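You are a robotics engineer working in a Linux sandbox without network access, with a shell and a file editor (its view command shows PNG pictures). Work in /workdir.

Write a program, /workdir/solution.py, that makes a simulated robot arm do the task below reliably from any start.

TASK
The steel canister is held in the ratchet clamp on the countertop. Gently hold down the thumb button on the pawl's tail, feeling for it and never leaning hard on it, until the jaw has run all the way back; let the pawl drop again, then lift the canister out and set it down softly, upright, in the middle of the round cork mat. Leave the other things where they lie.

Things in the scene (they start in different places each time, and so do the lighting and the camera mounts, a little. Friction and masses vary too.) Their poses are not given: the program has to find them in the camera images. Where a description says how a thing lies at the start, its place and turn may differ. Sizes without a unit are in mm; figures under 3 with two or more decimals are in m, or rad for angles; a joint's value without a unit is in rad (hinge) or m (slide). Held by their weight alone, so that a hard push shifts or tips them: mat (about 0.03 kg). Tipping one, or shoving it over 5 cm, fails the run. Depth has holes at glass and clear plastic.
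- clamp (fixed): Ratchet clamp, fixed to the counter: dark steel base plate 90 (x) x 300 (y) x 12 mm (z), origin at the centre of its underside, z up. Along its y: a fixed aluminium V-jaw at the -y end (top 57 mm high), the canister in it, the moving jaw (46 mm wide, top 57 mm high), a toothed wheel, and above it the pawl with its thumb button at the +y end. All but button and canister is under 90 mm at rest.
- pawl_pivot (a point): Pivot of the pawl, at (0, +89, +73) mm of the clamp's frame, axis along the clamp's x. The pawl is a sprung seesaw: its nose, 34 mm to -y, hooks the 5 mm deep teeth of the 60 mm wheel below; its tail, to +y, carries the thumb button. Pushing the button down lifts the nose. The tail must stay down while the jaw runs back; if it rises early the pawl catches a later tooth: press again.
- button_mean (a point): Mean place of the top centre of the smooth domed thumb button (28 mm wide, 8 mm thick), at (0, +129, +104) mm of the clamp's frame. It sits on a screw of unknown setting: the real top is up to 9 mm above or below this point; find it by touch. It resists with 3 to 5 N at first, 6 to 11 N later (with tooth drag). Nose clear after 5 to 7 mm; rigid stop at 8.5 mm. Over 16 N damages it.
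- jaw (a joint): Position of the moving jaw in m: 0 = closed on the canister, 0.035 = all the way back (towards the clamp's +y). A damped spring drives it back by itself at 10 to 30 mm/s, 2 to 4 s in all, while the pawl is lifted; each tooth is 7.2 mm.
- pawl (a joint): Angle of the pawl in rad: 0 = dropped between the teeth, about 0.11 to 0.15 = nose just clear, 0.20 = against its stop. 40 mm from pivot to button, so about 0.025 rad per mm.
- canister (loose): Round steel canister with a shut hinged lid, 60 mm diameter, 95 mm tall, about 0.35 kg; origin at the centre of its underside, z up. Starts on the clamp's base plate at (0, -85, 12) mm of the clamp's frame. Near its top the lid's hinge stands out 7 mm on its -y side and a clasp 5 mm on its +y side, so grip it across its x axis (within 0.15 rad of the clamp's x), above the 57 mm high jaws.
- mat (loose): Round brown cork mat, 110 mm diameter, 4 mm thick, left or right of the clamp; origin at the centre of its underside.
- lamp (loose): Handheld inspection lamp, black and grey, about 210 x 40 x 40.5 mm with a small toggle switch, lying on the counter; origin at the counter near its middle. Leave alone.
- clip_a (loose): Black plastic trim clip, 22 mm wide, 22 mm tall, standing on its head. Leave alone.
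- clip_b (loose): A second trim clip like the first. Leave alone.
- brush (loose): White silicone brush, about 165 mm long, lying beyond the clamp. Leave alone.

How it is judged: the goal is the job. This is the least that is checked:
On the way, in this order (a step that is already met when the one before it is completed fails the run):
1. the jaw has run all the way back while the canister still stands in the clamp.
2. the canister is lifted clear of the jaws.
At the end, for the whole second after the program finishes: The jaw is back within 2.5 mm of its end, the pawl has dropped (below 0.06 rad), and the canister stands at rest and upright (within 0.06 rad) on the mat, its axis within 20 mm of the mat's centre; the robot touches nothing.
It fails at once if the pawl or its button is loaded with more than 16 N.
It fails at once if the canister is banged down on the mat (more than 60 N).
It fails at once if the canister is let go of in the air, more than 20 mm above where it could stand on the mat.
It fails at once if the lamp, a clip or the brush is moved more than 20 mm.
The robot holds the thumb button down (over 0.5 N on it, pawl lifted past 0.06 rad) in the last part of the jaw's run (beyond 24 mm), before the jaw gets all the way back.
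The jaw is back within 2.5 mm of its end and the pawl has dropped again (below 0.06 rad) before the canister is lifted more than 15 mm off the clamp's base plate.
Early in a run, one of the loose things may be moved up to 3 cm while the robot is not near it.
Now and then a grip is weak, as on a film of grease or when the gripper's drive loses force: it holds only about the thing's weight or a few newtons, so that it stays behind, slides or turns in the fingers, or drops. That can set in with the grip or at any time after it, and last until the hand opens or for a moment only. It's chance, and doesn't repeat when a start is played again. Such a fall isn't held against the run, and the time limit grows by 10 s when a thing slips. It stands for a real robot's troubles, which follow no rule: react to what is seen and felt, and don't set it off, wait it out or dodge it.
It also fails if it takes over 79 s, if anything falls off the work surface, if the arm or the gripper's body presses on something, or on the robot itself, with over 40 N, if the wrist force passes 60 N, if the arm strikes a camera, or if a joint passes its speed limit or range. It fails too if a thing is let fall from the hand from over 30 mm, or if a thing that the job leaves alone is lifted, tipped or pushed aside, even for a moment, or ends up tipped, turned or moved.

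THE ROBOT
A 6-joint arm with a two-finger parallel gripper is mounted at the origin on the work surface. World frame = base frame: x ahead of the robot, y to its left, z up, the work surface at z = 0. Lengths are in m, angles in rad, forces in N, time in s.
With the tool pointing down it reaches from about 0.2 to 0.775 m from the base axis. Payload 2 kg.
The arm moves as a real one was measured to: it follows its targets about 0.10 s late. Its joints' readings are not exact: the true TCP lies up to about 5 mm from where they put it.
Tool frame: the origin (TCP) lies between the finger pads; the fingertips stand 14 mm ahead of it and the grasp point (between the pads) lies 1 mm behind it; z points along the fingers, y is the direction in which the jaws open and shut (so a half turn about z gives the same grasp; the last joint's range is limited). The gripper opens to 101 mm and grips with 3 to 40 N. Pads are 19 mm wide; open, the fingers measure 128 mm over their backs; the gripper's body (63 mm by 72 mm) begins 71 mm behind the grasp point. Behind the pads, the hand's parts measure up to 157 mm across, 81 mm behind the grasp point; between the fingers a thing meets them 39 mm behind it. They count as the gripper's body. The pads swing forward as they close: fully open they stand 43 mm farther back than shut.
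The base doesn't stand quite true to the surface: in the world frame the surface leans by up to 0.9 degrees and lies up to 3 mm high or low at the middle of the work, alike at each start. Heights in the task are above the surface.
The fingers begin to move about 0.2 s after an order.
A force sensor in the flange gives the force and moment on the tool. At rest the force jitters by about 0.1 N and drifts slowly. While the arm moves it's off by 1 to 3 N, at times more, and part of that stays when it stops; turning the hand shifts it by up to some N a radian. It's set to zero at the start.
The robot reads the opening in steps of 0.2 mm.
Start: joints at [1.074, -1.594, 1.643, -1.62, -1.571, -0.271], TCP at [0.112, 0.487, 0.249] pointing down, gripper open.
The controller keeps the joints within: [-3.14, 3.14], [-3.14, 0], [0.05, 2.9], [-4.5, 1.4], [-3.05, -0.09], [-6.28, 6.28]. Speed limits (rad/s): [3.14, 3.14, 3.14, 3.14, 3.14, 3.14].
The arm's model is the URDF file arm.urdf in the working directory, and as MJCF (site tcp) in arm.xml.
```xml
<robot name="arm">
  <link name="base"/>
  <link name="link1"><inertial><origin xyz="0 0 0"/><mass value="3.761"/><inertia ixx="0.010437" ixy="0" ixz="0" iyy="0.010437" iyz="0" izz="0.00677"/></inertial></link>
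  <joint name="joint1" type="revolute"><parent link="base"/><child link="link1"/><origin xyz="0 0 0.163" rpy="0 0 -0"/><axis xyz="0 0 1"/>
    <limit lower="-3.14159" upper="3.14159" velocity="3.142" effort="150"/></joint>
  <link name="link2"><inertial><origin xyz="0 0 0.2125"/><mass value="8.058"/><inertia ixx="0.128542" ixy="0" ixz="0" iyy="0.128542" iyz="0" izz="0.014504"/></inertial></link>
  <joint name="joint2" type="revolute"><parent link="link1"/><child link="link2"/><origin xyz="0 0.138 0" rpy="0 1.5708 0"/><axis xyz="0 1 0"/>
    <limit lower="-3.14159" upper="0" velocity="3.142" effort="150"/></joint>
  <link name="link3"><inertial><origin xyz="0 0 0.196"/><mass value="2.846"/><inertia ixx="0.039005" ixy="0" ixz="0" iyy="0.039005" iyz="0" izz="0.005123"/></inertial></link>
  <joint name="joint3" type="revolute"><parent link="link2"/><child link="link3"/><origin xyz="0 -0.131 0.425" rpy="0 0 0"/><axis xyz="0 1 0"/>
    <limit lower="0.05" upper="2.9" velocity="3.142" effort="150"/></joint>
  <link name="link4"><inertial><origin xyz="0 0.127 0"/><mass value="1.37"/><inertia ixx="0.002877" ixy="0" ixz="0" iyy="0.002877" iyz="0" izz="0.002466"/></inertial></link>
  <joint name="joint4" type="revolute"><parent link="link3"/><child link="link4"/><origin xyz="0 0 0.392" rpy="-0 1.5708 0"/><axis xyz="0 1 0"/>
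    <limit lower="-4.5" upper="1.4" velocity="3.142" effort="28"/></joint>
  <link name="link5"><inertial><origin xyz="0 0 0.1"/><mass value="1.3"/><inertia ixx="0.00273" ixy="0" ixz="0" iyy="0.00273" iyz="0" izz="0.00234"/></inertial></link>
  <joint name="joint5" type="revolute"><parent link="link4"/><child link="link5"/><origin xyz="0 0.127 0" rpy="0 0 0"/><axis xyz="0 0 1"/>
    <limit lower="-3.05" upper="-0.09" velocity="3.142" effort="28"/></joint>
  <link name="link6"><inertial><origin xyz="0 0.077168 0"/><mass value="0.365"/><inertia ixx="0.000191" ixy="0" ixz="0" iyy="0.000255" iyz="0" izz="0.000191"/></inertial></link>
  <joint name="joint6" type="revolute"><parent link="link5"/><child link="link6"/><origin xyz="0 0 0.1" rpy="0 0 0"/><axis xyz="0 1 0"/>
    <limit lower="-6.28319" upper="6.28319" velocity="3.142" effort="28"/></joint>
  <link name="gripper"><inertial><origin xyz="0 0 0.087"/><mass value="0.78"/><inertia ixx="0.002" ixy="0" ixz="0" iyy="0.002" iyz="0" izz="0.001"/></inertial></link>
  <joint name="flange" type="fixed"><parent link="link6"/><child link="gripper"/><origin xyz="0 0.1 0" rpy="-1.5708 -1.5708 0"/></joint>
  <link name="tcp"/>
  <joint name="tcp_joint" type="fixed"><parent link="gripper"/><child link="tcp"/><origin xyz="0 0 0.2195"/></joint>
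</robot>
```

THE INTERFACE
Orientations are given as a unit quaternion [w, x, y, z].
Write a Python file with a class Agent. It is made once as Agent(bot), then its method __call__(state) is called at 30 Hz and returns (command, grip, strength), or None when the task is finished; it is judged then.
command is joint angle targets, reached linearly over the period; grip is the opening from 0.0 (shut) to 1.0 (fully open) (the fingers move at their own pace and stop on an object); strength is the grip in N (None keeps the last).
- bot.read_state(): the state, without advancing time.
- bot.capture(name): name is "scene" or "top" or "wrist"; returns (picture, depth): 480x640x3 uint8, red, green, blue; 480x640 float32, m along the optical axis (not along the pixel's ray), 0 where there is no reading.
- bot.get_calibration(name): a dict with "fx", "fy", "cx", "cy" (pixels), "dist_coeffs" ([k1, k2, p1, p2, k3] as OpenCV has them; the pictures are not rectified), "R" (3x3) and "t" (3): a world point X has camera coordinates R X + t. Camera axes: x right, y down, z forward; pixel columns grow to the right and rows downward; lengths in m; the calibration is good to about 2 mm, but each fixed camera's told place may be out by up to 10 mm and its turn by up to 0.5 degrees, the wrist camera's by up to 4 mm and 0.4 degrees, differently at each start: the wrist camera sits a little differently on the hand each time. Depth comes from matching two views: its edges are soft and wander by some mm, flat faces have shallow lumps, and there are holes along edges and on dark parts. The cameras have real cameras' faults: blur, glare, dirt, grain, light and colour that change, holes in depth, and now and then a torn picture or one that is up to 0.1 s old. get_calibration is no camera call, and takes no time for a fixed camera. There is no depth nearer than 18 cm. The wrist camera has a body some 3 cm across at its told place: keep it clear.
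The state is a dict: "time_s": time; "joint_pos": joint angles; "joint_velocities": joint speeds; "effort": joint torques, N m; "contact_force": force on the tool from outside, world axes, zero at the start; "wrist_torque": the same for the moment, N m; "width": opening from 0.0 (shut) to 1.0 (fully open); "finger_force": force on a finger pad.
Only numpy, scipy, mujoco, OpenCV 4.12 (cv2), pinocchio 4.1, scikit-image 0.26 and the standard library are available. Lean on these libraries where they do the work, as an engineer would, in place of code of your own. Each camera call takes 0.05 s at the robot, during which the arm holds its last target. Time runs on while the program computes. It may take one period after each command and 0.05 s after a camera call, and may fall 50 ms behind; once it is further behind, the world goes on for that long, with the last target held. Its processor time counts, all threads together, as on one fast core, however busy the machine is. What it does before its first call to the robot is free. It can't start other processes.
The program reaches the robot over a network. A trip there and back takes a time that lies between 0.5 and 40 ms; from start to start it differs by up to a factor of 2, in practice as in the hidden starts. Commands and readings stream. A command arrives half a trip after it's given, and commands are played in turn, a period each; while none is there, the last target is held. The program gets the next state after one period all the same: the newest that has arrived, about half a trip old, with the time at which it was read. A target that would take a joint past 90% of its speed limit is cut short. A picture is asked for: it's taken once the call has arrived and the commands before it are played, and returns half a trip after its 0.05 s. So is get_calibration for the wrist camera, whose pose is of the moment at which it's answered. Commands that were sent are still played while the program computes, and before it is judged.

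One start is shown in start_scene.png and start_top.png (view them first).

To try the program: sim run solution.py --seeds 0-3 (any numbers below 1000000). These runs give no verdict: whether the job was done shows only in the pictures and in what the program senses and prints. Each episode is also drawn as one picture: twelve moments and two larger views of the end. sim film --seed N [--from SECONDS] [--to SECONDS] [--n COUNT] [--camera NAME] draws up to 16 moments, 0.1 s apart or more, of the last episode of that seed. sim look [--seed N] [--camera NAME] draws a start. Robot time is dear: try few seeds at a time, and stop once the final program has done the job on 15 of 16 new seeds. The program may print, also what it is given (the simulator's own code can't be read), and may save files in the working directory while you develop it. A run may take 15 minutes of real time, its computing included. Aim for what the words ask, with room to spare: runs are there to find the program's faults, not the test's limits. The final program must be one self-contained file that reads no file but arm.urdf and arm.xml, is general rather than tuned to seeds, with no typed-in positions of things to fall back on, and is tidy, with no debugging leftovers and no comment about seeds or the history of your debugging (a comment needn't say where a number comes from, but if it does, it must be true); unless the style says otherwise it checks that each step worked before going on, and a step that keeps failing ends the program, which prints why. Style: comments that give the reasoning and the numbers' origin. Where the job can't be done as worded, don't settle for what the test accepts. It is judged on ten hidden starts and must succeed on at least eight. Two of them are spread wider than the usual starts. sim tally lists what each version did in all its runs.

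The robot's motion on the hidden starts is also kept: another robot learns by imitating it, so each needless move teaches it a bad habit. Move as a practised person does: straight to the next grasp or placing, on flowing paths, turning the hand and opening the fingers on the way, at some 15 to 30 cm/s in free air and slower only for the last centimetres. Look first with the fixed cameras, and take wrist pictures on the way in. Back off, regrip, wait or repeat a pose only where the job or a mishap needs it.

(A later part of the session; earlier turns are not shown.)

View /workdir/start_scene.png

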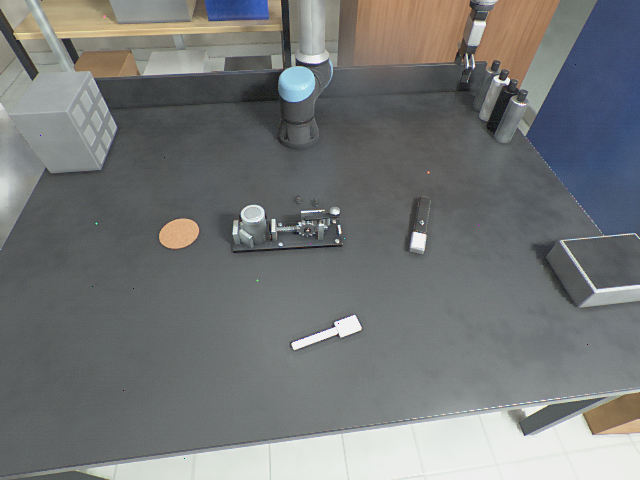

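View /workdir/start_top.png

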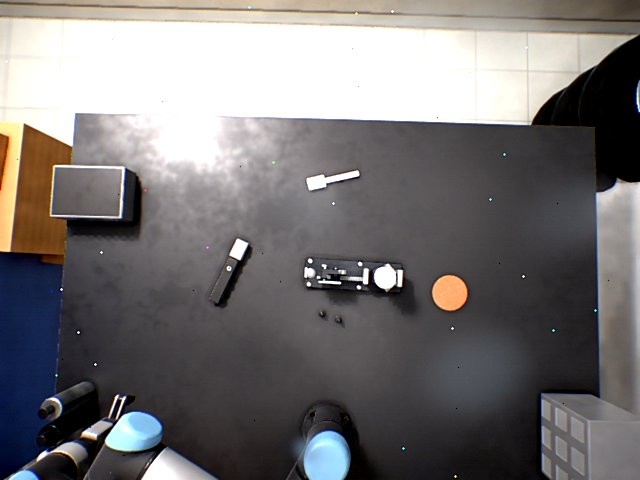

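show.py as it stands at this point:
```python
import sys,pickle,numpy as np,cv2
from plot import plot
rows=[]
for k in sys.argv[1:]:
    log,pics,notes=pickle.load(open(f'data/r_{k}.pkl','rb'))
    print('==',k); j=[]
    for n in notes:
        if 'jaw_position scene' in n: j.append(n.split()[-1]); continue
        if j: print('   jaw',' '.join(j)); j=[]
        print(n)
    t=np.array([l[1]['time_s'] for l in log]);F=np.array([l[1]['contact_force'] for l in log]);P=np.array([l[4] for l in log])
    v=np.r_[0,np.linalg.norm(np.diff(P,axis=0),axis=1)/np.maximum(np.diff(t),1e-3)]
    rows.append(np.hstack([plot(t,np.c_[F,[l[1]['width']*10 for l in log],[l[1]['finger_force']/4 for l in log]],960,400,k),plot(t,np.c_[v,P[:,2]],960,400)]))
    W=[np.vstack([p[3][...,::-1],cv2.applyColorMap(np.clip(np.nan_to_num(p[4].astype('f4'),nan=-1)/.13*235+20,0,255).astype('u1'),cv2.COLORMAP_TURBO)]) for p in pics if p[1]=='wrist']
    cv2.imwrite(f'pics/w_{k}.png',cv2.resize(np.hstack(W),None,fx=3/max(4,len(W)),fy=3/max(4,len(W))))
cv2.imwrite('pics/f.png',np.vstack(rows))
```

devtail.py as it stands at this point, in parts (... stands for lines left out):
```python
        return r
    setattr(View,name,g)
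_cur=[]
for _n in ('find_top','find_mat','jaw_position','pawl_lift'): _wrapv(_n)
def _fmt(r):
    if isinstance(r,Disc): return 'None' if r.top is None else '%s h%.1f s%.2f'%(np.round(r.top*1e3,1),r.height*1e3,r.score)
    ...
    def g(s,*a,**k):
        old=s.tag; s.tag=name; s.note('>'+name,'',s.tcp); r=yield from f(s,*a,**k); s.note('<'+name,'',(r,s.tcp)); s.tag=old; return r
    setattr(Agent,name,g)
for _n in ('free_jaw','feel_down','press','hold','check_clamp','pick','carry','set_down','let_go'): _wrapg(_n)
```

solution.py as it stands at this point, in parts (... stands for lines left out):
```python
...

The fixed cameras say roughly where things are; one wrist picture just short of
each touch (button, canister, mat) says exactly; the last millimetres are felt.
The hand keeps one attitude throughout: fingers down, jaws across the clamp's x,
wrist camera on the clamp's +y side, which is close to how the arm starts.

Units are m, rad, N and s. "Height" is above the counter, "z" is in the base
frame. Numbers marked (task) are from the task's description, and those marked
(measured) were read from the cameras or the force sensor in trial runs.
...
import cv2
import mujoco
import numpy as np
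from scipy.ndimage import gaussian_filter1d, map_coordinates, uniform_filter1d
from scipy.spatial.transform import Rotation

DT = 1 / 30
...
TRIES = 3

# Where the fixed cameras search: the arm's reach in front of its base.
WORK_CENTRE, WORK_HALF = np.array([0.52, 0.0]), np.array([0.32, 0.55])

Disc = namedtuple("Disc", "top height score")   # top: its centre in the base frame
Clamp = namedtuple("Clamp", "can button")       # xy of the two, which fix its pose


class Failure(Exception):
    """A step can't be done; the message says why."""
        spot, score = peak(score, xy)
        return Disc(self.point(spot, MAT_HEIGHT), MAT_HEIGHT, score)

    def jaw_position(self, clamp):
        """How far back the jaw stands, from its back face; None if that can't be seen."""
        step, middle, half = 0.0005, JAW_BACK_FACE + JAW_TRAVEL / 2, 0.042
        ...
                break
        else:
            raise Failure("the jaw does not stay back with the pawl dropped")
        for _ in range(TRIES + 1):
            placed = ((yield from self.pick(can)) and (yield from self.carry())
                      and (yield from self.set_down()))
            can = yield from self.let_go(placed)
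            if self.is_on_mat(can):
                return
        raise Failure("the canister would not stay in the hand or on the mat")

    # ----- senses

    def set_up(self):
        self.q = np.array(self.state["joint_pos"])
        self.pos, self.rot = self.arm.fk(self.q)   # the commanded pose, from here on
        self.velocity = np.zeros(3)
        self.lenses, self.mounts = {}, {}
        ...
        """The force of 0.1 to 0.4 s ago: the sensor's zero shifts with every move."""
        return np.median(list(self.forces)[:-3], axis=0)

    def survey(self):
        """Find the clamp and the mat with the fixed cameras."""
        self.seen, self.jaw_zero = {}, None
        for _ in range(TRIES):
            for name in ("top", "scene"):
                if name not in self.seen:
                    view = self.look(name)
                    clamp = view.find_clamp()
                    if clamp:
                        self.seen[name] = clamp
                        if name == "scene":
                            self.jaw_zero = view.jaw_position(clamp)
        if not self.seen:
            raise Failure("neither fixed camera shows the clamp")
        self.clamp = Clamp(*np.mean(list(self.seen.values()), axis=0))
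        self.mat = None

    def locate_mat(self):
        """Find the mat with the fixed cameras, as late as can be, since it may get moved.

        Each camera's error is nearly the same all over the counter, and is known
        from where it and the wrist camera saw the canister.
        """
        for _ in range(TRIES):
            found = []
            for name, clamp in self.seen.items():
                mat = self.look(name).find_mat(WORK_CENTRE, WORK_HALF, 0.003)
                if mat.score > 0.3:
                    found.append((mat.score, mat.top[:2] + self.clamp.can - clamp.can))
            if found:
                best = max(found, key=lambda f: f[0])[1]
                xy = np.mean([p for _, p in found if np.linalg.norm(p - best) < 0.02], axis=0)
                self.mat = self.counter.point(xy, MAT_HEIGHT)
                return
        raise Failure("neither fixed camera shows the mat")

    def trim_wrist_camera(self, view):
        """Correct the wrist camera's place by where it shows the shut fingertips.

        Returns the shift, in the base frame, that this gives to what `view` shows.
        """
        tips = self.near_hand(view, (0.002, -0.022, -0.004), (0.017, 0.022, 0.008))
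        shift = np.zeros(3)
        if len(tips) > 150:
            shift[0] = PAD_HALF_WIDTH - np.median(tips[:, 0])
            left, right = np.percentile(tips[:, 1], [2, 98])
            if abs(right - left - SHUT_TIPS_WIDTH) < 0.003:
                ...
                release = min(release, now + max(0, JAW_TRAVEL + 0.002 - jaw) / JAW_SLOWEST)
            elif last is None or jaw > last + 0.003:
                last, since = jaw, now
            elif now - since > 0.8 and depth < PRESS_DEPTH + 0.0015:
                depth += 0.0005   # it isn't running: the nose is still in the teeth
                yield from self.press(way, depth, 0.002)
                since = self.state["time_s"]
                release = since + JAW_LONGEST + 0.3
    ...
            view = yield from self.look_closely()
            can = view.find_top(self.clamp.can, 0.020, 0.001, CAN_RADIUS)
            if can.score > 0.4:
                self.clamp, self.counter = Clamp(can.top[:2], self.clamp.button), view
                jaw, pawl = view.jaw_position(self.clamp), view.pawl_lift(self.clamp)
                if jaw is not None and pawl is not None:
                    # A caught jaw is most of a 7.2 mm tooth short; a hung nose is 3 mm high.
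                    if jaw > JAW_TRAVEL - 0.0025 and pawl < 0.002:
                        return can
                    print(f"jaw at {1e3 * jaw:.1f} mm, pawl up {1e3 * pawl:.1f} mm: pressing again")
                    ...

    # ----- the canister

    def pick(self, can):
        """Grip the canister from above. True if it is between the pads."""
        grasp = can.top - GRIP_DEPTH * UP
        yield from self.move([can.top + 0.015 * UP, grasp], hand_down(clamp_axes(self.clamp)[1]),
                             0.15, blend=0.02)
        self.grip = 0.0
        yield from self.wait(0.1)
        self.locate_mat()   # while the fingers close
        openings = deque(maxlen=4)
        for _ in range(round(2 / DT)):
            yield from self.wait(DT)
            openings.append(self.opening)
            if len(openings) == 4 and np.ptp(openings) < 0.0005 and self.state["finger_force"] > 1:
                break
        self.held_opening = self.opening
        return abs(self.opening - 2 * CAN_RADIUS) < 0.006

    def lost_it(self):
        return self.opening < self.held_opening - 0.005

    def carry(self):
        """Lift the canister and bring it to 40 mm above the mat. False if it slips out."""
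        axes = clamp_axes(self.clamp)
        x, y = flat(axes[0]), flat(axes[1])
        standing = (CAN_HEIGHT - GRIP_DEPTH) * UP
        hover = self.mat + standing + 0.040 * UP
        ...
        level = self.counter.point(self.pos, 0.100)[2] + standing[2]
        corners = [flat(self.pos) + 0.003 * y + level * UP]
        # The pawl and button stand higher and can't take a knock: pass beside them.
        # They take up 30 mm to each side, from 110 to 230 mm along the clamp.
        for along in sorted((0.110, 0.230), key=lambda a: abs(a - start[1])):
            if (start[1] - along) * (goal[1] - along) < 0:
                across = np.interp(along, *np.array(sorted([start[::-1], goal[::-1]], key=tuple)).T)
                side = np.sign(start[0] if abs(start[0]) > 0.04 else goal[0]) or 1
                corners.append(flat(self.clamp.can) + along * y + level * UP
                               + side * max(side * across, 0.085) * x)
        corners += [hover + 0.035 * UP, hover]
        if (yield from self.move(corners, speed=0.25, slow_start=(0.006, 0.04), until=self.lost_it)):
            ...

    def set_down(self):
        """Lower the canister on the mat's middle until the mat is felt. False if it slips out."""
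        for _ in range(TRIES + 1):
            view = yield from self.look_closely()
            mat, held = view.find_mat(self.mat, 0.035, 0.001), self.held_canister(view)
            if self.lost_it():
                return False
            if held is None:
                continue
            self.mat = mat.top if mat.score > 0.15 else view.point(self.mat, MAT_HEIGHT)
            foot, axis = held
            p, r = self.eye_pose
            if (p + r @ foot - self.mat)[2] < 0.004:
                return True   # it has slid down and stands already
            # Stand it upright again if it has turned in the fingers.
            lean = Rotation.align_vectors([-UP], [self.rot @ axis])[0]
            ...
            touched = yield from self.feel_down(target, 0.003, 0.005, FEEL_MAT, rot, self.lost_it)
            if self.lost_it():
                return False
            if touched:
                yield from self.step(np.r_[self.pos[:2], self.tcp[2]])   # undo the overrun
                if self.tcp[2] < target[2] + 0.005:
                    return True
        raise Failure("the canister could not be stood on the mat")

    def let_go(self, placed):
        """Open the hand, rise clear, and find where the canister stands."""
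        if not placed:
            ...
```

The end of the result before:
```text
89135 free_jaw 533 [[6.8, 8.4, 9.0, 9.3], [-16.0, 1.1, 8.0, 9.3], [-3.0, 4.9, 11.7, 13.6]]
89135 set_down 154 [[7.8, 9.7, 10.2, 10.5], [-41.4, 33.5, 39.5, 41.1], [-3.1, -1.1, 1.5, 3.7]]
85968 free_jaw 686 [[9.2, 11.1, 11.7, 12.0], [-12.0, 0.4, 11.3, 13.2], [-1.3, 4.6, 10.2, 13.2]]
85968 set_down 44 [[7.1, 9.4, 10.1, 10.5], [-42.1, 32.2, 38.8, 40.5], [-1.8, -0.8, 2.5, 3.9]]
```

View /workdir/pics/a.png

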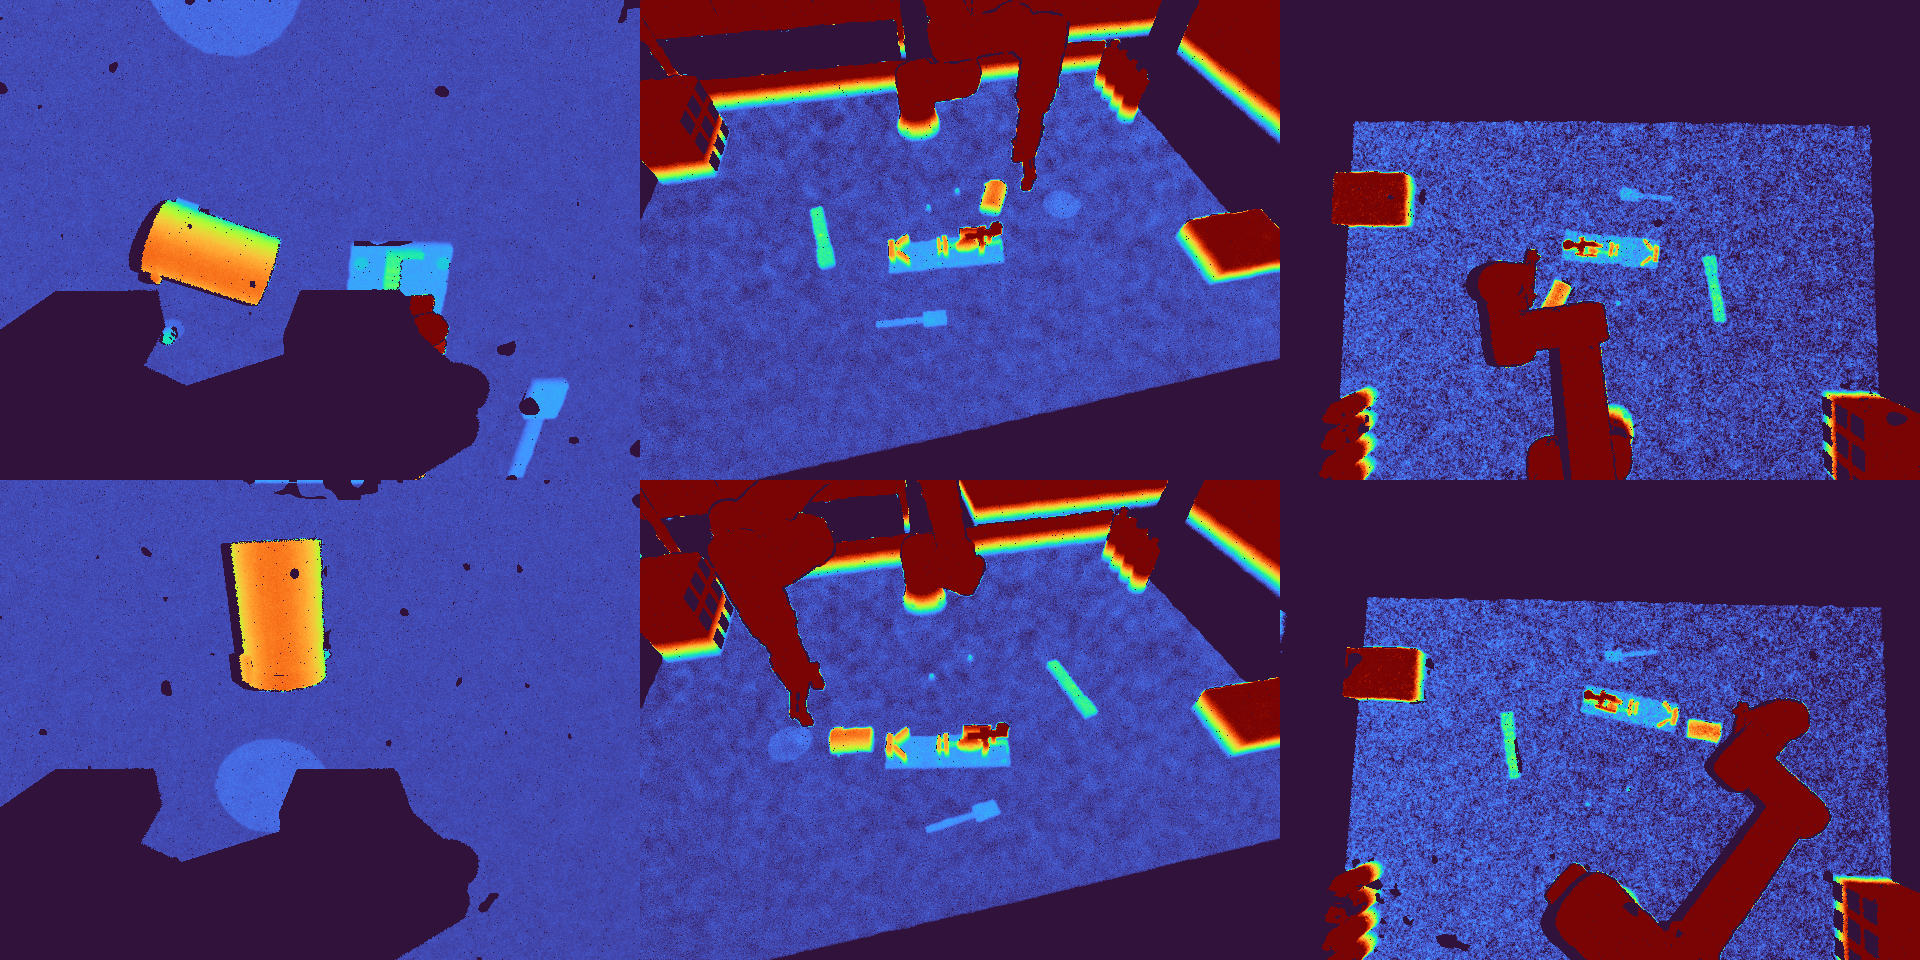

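```bash
cd /workdir; python3 - <<'E'
s=open('solution.py').read()
def rep(a,b):
    global s
    assert s.count(a)==1,(a,s.count(a)); s=s.replace(a,b)
def between(a,b,new):
    global s
    i=s.index(a); j=s.index(b,i) if b else len(s); s=s[:i]+new+s[j:]
rep("from scipy.ndimage import gaussian_filter1d, map_coordinates, uniform_filter1d\n","from scipy.ndimage import gaussian_filter1d, uniform_filter1d\nfrom scipy.optimize import least_squares\n")
rep("np.array([0.32, 0.55])","np.array([0.32, 0.58])")
rep('''fix its pose
''','''fix its pose
Lying = namedtuple("Lying", "middle axis")      # a fallen canister; axis points to its lid
''')
rep('''The hand keeps one attitude throughout: fingers down, jaws across the clamp's x,
wrist camera on the clamp's +y side, which is close to how the arm starts.
''','''The hand keeps one attitude throughout: fingers down, jaws across the clamp's x,
wrist camera on the clamp's +y side, which is close to how the arm starts. Only
a canister that has slipped out and fallen over makes it turn.
''')
rep('''    def jaw_position(self''','''    def find_fallen(self, centre, half):
        """Rough middle (xy) and direction of a canister lying on its side, or None."""
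        step = 0.003
        h, xy = self.plan(self.height, centre, half, step, 0.053)
        # Its back is a 50 x 95 mm patch above the lamp's height; the clamp's parts
        # of that height are narrow, and don't survive the opening.
        back = cv2.medianBlur(((h > 0.045) & (h < 0.076)).astype(np.uint8), 3)
        back = cv2.morphologyEx(back, cv2.MORPH_OPEN, cv2.getStructuringElement(cv2.MORPH_ELLIPSE, (9, 9)))
        count, labels, stats, _ = cv2.connectedComponentsWithStats(back)
        for label in np.argsort(-stats[:, cv2.CC_STAT_AREA]):
            if label and 0.002 < stats[label, cv2.CC_STAT_AREA] * step ** 2 < 0.007:
                patch = xy[labels == label]
                return patch.mean(axis=0), np.linalg.eigh(np.cov(patch.T))[1][:, 1]
        return None

    def fit_fallen(self, middle, direction):
        """Exact pose of a fallen canister, or None unless it shows whole, lid end and all."""
        start, along = self.point(middle, CAN_RADIUS), flat(direction)
        across = np.cross(UP, along)
        points = self.points[(self.height > 0.016) & (self.height < 0.080)] - start
        points = points[np.linalg.norm(points, axis=1) < 0.075]

        def cylinder(p, points):
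            origin, axis = p[0] * across + p[1] * UP, unit(along + p[2] * across + p[3] * UP)
            lengthwise = (points - origin) @ axis
            radial = np.linalg.norm(points - origin - lengthwise[:, None] * axis, axis=1)
            return origin, axis, lengthwise, radial - CAN_RADIUS

        wall = points[(np.abs(points @ along) < 0.035) & (np.abs(points @ across) < 0.032)][::8]
        if len(wall) < 100:
            return None
        fit = least_squares(lambda p: cylinder(p, wall)[3], np.zeros(4), loss="soft_l1", f_scale=0.001)
        origin, axis, lengthwise, proud = cylinder(fit.x, points)
        ends = np.percentile(lengthwise[np.abs(proud) < 0.0015], [0.5, 99.5])
        # The hinge and the clasp stand out 5 to 7 mm, at the lid's end only.
        bumps = lengthwise[(proud > 0.0025) & (proud < 0.009)] - ends.mean()
        fore, aft = (np.sum(np.abs(side * bumps - 0.033) < 0.014) for side in (1, -1))
        if abs(np.ptp(ends) - CAN_HEIGHT) > 0.008 or max(fore, aft) < 2 * min(fore, aft) + 15:
            return None
        return Lying(start + origin + ends.mean() * axis, axis if fore > aft else -axis)

    def jaw_position(self''')
rep("count, labels, stats, _ =","_, labels, stats, _ =")
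between('''        for _ in range(TRIES + 1):
            placed =''','''    # ----- senses''','''        for _ in range(TRIES + 1):
            if isinstance(can, Lying):
                placed = yield from self.stand_up(can)
            else:
                placed = ((yield from self.pick(can)) and (yield from self.carry())
                          and (yield from self.set_down()))
            yield from self.let_go(placed)
            can = yield from self.find_canister()
            if self.is_on_mat(can):
                return
        raise Failure("the canister would not stay in the hand or on the mat")

''')
between("    def survey(self):","    def trim_wrist_camera",'''    def survey(self):
        """Find the clamp and the mat with the fixed cameras.

        A fixed camera's error is nearly the same all over the counter, so the mat's
        place is kept as an offset from the canister's start, which the wrist camera
        will pin down.
        """
        self.seen, self.jaw_zero, self.mat_offset = {}, None, None
        for _ in range(TRIES):
            mats = {}
            for name in ("top", "scene"):
                view = self.look(name)
                clamp = view.find_clamp()
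                if clamp:
                    self.seen[name] = clamp
                    mats[name] = view.find_mat(WORK_CENTRE, WORK_HALF, 0.003)
                    if name == "scene":
                        self.jaw_zero = view.jaw_position(clamp)
            self.note_mat(mats)
            if self.jaw_zero is not None and self.mat_offset is not None:
                break
        if not self.seen or self.mat_offset is None:
            raise Failure(f"neither fixed camera shows the {'mat' if self.seen else 'clamp'}")
        self.clamp = Clamp(*np.mean(list(self.seen.values()), axis=0))

    def note_mat(self, mats):
        """Go by the camera that shows the mat best, and by the other too if it agrees."""
        found = sorted(((mat.top[:2] - self.seen[name].can, mat.score)
                        for name, mat in mats.items() if mat.score > 0.35), key=lambda f: -f[1])
        if found:
            offsets, scores = zip(*(f for f in found if np.linalg.norm(f[0] - found[0][0]) < 0.02))
            self.mat_offset = np.average(offsets, axis=0, weights=scores)

    def relocate_mat(self):
        """The mat may have been moved by up to 3 cm since the survey."""
        self.note_mat({name: self.look(name).find_mat(clamp.can + self.mat_offset, 0.045, 0.002)
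                       for name, clamp in self.seen.items()})
        self.mat = self.counter.point(self.clamp.can + self.mat_offset, MAT_HEIGHT)

    def sight_mat(self, view):
        """Sharpen the mat's place with a wrist picture; the canister hides part of its rim."""
        mat = view.find_mat(self.mat, 0.025, 0.001)
        self.mat = mat.top if mat.score > 0.25 else view.point(self.mat, MAT_HEIGHT)

''')
rep("elif now - since > 0.8 and depth < PRESS_DEPTH + 0.0015:","elif now - since > 0.8 and depth < PRESS_DEPTH + 0.0009:")
rep("self.press(way, depth, 0.002)","self.press(way, depth, 0.001)")
rep("pawl < 0.002:","pawl < 0.0015:")
rep("# A caught jaw is most of a 7.2 mm tooth short; a hung nose is 3 mm high.","# The task's limits: 2.5 mm, and 0.06 rad, which lifts that spot by 1.7 mm.")
rep("self.clamp, self.counter = Clamp(can.top[:2], self.clamp.button), view\n","self.clamp, self.counter = Clamp(can.top[:2], self.clamp.button), view\n                self.grip_attitude = hand_down(clamp_axes(self.clamp)[1])\n")
between("    def pick(self, can):","    def lost_it",'''    def pick(self, can):
        """Grip the standing canister from above. True if it is between the pads."""
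        yield from self.move([can.top + 0.015 * UP, can.top - GRIP_DEPTH * UP], self.grip_attitude,
                             0.15, blend=0.02)
        gripped = yield from self.close_hand()
        if not gripped and self.opening > 2 * CAN_RADIUS:
            # A fall has spun it, and a pad is on its hinge or clasp: next time go crosswise.
            self.grip_attitude = hand_down(self.rot[:, 1])
        return gripped

    def close_hand(self):
        self.grip = 0.0
        yield from self.wait(0.1)
        self.relocate_mat()   # the arm is at rest anyway while the fingers close
        openings = deque(maxlen=4)
        for _ in range(round(2 / DT)):
            yield from self.wait(DT)
            openings.append(self.opening)
            if len(openings) == 4 and np.ptp(openings) < 0.0005 and self.state["finger_force"] > 1:
                break
        self.held_opening = self.opening
        return abs(self.opening - 2 * CAN_RADIUS) < 0.004

''')
rep("max(side * across, 0.085)","max(side * across, 0.095)")
rep("# They take up 30 mm to each side, from 110 to 230 mm along the clamp.","# They stand from 110 to 230 mm along; 95 mm aside, the canister is off the plate too.")
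rep('''            mat, held = view.find_mat(self.mat, 0.035, 0.001), self.held_canister(view)
''','''            held = self.held_canister(view)
''')
rep('''            self.mat = mat.top if mat.score > 0.15 else view.point(self.mat, MAT_HEIGHT)
            foot''','''            self.sight_mat(view)
            foot''')
rep('''            if touched:
                yield from self.step(np.r_[self.pos[:2], self.tcp[2]])   # undo the overrun
''','''            if touched:
                yield from self.ease_off()
''')
between("    def let_go(self",None,'''    def ease_off(self):
        """Take back the overrun after a touch: the target goes to where the arm really is."""
        yield from self.step(np.r_[self.pos[:2], self.tcp[2]])

    def stand_up(self, can):
        """Take the fallen canister and stand it on the mat. False if it slips out.

        The hand takes it leaning 45 degrees over the lid's end, so that after the
        quarter turn it leans no more than that the other way.
        """
        def attitude(lid, back):
            """The grip, given where the lid and the side that lay uppermost point."""
            x, z = unit(back - lid), -unit(back + lid)
            return np.column_stack([x, np.cross(z, x), z])

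        rot = attitude(can.axis, unit(UP - can.axis * can.axis[2]))
        # 42 mm below the lid is past the clasp. At this opening the pads' middle is 11 mm
        # behind the TCP (measured); 3 mm less keeps the palm further from the lid's rim.
        grasp = can.middle + (CAN_HEIGHT / 2 - 0.042) * can.axis + 0.008 * rot[:, 2]
        foot = rot.T @ (can.middle - CAN_HEIGHT / 2 * can.axis - grasp)
        ready = grasp - 0.06 * rot[:, 2]
        high = 0.19 * UP   # the canister clears the button however it is turned
        yield from self.move([flat(ready) + high], rot)
        yield from self.move([ready, grasp], speed=0.10, slow_end=(0.04, 0.04))
        if not (yield from self.close_hand()):
            return False

        # The wrist camera ends up low, so lean away from the clamp, and sideways as seen
        # from the base, which keeps the arm's wrist high.
        away = unit(np.cross(UP, flat(self.mat)))
        away *= np.sign(away[:2] @ (self.mat[:2] - self.clamp.can))
        rot = attitude(UP, away)
        target = self.mat - rot @ foot
        for corners, turn in (([flat(grasp) + high], None), ([flat(target) + high], rot),
                              ([target + 0.040 * UP], None)):
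            if (yield from self.move(corners, turn, 0.2, until=self.lost_it)):
                yield from self.brake()
                return False
        yield from self.wait(0.3)   # turning the hand has shifted the force sensor's zero
        touched = yield from self.feel_down(target, 0.010, 0.012, FEEL_MAT, unless=self.lost_it)
        if self.lost_it():
            return False
        if not touched:
            raise Failure("the mat was not felt under the canister")
        yield from self.ease_off()
        # The hinge and clasp lay to the sides, as the pads did: any new grip goes crosswise.
        self.grip_attitude = hand_down(self.rot[:, 1])
        return True

    def let_go(self, placed):
        """Open the hand and rise clear, fingers down."""
        if not placed:
            print("the canister is not in the fingers: fetching it again")
        self.grip = OPEN
        for _ in range(round(1.5 / DT)):
            yield from self.wait(DT)
            if self.opening > 2 * CAN_RADIUS + 0.012:
                break
        # From 45 mm above, the lid shows whole and is far enough for depth.
        clear = self.counter.point(self.pos, CAN_HEIGHT + MAT_HEIGHT + 0.045)
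        corners = [np.r_[self.pos[:2], max(self.pos[2], clear[2])]]
        fingers = self.rot[:, 2]
        if fingers[2] > -0.95:   # a leaning hand first backs off along its fingers
            corners.insert(0, self.pos - 0.06 * fingers)
        level = Rotation.align_vectors([-UP], [fingers])[0].as_matrix() @ self.rot
        yield from self.move(corners, level, 0.2)

    def find_canister(self):
        """The loose canister, standing (a Disc) or Lying, as the wrist camera shows it."""
        for attempt in range(TRIES + 2):
            view = yield from self.look_closely()
            can = view.find_top(self.pos, 0.12, 0.002, CAN_RADIUS)
            if can.score > 0.75:
                self.sight_mat(view)
                return can
            fallen = view.find_fallen(self.pos, 0.2)
            if fallen:
                yield from self.wait(0.3)   # it may still be rolling
                view = self.look("wrist")
                again = view.find_fallen(self.pos, 0.2)
                if not again or np.linalg.norm(again[0] - fallen[0]) > 0.003:
                    continue
                can = view.fit_fallen(*again)
                if can:
                    return can
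            spot = fallen[0] if fallen else self.spot_canister()
            if spot is not None:
                # Put it in front of the fingers, and see it from another side each time.
                view_from = self.rot[:2, :2] @ [-0.05, 0.04 * (attempt % 3 - 1) * (attempt > 0)]
                yield from self.move([np.r_[spot + view_from, 0.17]])
        raise Failure("the canister is not seen standing, nor lying clear with its lid end showing")

    def spot_canister(self):
        """Rough xy of the canister, standing or fallen, from the fixed cameras."""
        for name, clamp in self.seen.items():
            view = self.look(name)
            can = view.find_top(WORK_CENTRE, WORK_HALF, 0.003, CAN_RADIUS)
            found = (can.top[:2],) if can.score > 0.5 else view.find_fallen(WORK_CENTRE, WORK_HALF)
            if found:
                return found[0] + self.clamp.can - clamp.can
        return None

    def is_on_mat(self, can):
        """Upright on the mat, within half of the 20 mm allowed?"""
        if isinstance(can, Lying):
            return False
        off = np.linalg.norm((can.top - self.mat)[:2])
        if off > 0.010 or abs(can.height - CAN_HEIGHT - MAT_HEIGHT) > 0.005:
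            return False
        print(f"done: the canister stands {1e3 * off:.1f} mm from the mat's centre")
        return True
''')
open('solution.py','w').write(s)
E
sed -i "s/'find_top','find_mat',/'find_top','find_mat','find_fallen','fit_fallen',/; s/'set_down','let_go')/'set_down','let_go','stand_up','close_hand','find_canister')/" devtail.py
cat > t5.py <<'E'
import solution as S, pickle, numpy as np,cv2
from scipy.spatial.transform import Rotation as R
# arm feasibility of the stand-up for every lying direction
arm=S.Arm(); UP=S.UP
def att(lid,back):
    x,z=S.unit(back-lid),-S.unit(back+lid); return np.column_stack([x,np.cross(z,x),z])
for c,mat in (((.45,.15),(.44,.36)),((.58,-.22),(.5,-.42)),((.55,.2),(.42,.22)),((.66,-.2),(.57,-.33))):
  out=[]
  for ang in np.arange(0,360,45):
    a=np.array([np.cos(np.radians(ang)),np.sin(np.radians(ang)),0]); q=np.array([1.074,-1.594,1.643,-1.62,-1.571,-.271]); p,r=arm.fk(q)
    away=S.unit(np.cross(UP,S.flat(mat)))*np.sign(mat[1]); tilt=0
    try:
        for P,Rr in ((np.r_[c,.17],S.hand_down([0,1])),(np.r_[c,.19]+.04*a,att(a,UP)),(np.r_[c,.03],att(a,UP)),(np.r_[c,.19],att(a,UP)),(np.r_[mat,.19],att(UP,away)),(np.r_[mat,.055],att(UP,away))):
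            v=R.from_matrix(Rr@r.T).as_rotvec()
            for u in np.linspace(0,1,30):
                rr=R.from_rotvec(u*v).as_matrix()@r; q=arm.ik(p+u*(P-p),rr,q); tilt=max(tilt,np.degrees(np.arccos(-rr[2,2].clip(-1,1))))
            p,r=P,Rr
        out.append('%d:t%d q6 %.1f'%(ang,tilt,q[5]))
    except S.Failure: out.append('%d:FAIL %s'%(ang,q.round(1)))
  print(c,out)
E
python3 t5.py
mk(){ (cat solution.py devtail.py fault.py; echo "MODE,T0,T1='$1',$2,$3") > dev.py; sim run dev.py --seeds $4; }
(mk drop 1.0 .3 6; mk drop .75 .3 7) | tee out.txt;  python3 show.py $(grep -o 'log [0-9]*' out.txt | cut -c5-) | grep -v '>\|<press\|<free\|<hold\|<check'
```

```text
(0.45, 0.15) ['0:t45 q6 -1.3', '45:t45 q6 -1.3', '90:t45 q6 -1.3', '135:t45 q6 -1.3', '180:t45 q6 -1.3', '225:t45 q6 -1.3', '270:t45 q6 -1.3', '315:t45 q6 -1.3']
(0.58, -0.22) ['0:FAIL [-0.5 -0.5  0.2 -0.6 -1.7 -3.2]', '45:t45 q6 -5.4', '90:t45 q6 -5.4', '135:t45 q6 0.9', '180:t45 q6 0.9', '225:t45 q6 0.9', '270:t45 q6 -5.4', '315:FAIL [-0.7 -0.5  0.2 -0.6 -1.4 -2.9]']
(0.55, 0.2) ['0:FAIL [ 0.1 -0.6  0.3 -0.6 -1.5 -3. ]', '45:t45 q6 -1.3', '90:t45 q6 -1.3', '135:t45 q6 -1.3', '180:t45 q6 -1.3', '225:t45 q6 -1.3', '270:t45 q6 -1.3', '315:t45 q6 -1.3']
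(0.66, -0.2) ['0:FAIL [-0.5 -0.6  0.2 -0.8 -1.6 -2.8]', '45:FAIL [-0.3 -0.5  0.2 -0.8 -1.8 -3.1]', '90:t45 q6 -5.4', '135:t45 q6 0.9', '180:t45 q6 0.9', '225:t45 q6 0.9', '270:t45 q6 -5.4', '315:FAIL [-0.6 -0.5  0.1 -0.7 -1.4 -2.7]']
seed 6: stopped at 17.13 s: the arm or the gripper's body pressed on something with over 40 N (17.13 s, 0.07 s of it while the program computed)
  peaks (forces smoothed over 0.04 s; joint_speed as a share of its limit): {'wrist_N': 9.78, 'joint_speed': 0.48}
  printed:
    the canister is not in the fingers: fetching it again
seed 6 drawn, picture: /workdir/pics/film_22_6.png
1 run
seed 7: ran (28.17 s, 0.17 s of it while the program computed)
  peaks (forces smoothed over 0.04 s; joint_speed as a share of its limit): {'wrist_N': 9.49, 'joint_speed': 0.44}
  printed:
    the canister is not in the fingers: fetching it again
    done: the canister stands 7.8 mm from the mat's centre
    log 84395
seed 7 drawn, picture: /workdir/pics/film_23_7.png
1 run
== 84395
0.00 find_top top [ 598.6 -117.3  101.9] h109.3 s0.94
0.00 find_top top [640.6  91.5 103.1] h107.9 s0.68
0.00 find_mat top [ 520.2 -421.2   -7.3] h4.0 s0.77
0.00 find_top scene [ 596.1 -111.2  106.1] h108.5 s0.96
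0.00 find_top scene [637.1  98.8 109.1] h108.8 s0.72
0.00 find_mat scene [ 511.2 -407.8   -2.3] h4.0 s0.93
   jaw -0.5
3.32 find_top wrist [637.1  93.  105.8] h109.0 s0.97
3.32 trim  [ 1.9 -1.5 -0. ]
4.67 <feel_down  True [638.6  89.6 119.7]
   jaw 9.5 14.0 16.5 19.0 23.0 26.0 26.0 30.5 33.0 33.0 33.0 33.0
9.66 find_top wrist [ 596.6 -118.7  103.2] h108.7 s0.95
9.66 jaw_position wrist 35.5
9.66 pawl_lift wrist -0.2
10.65 find_mat top [ 505.7 -428.2   -7.4] h4.0 s0.79
10.65 find_mat scene [ 497.5 -415.3   -2.2] h4.0 s0.92
11.13 <close_hand  True [ 597.  -118.8   73.7]
11.13 <pick  True [ 597.  -118.8   73.7]
12.70 <carry  False [ 539.2 -302.1  145.3]
13.63 <let_go  None [ 537.7 -307.   145.1]
13.77 find_top wrist None
13.77 find_fallen wrist [ 534.8 -256. ] [170.4 985.4]
14.13 find_fallen wrist [ 531.3 -256.1] [187.6 982.3]
14.33 find_top wrist None
14.33 find_fallen wrist [ 529.8 -255.6] [178.7 983.9]
14.69 find_fallen wrist [ 528.  -255.7] [187.  982.4]
14.69 fit_fallen wrist [ 527.6 -253.3   22.4] [-141.1 -990.    -6.3]
14.69 <find_canister  [ 527.6 -253.3   22.4] [-141.1 -990.    -6.3] [ 537.7 -307.   145.1]
18.42 find_mat top [ 504.5 -428.    -7.5] h4.0 s0.36
18.42 find_mat scene [ 498.4 -415.9   -2.5] h4.0 s0.73
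18.87 <close_hand  True [ 527.9 -253.2   17.3]
25.27 <feel_down  True [ 503.6 -421.    47.5]
25.30 <stand_up  True [ 503.7 -421.    47.4]
26.57 <let_go  None [ 503.6 -421.5  135. ]
26.70 find_top wrist [ 497.6 -427.9   91.1] h100.7 s0.97
26.70 find_mat wrist [ 500.8 -420.8   -5.5] h4.0 s0.56
26.70 <find_canister  [ 497.6 -427.9   91.1] h100.7 s0.97 [ 504.  -420.9  136.2]
```

View /workdir/pics/film_22_6.png

View /workdir/pics/film_23_7.png

View /workdir/pics/f.png

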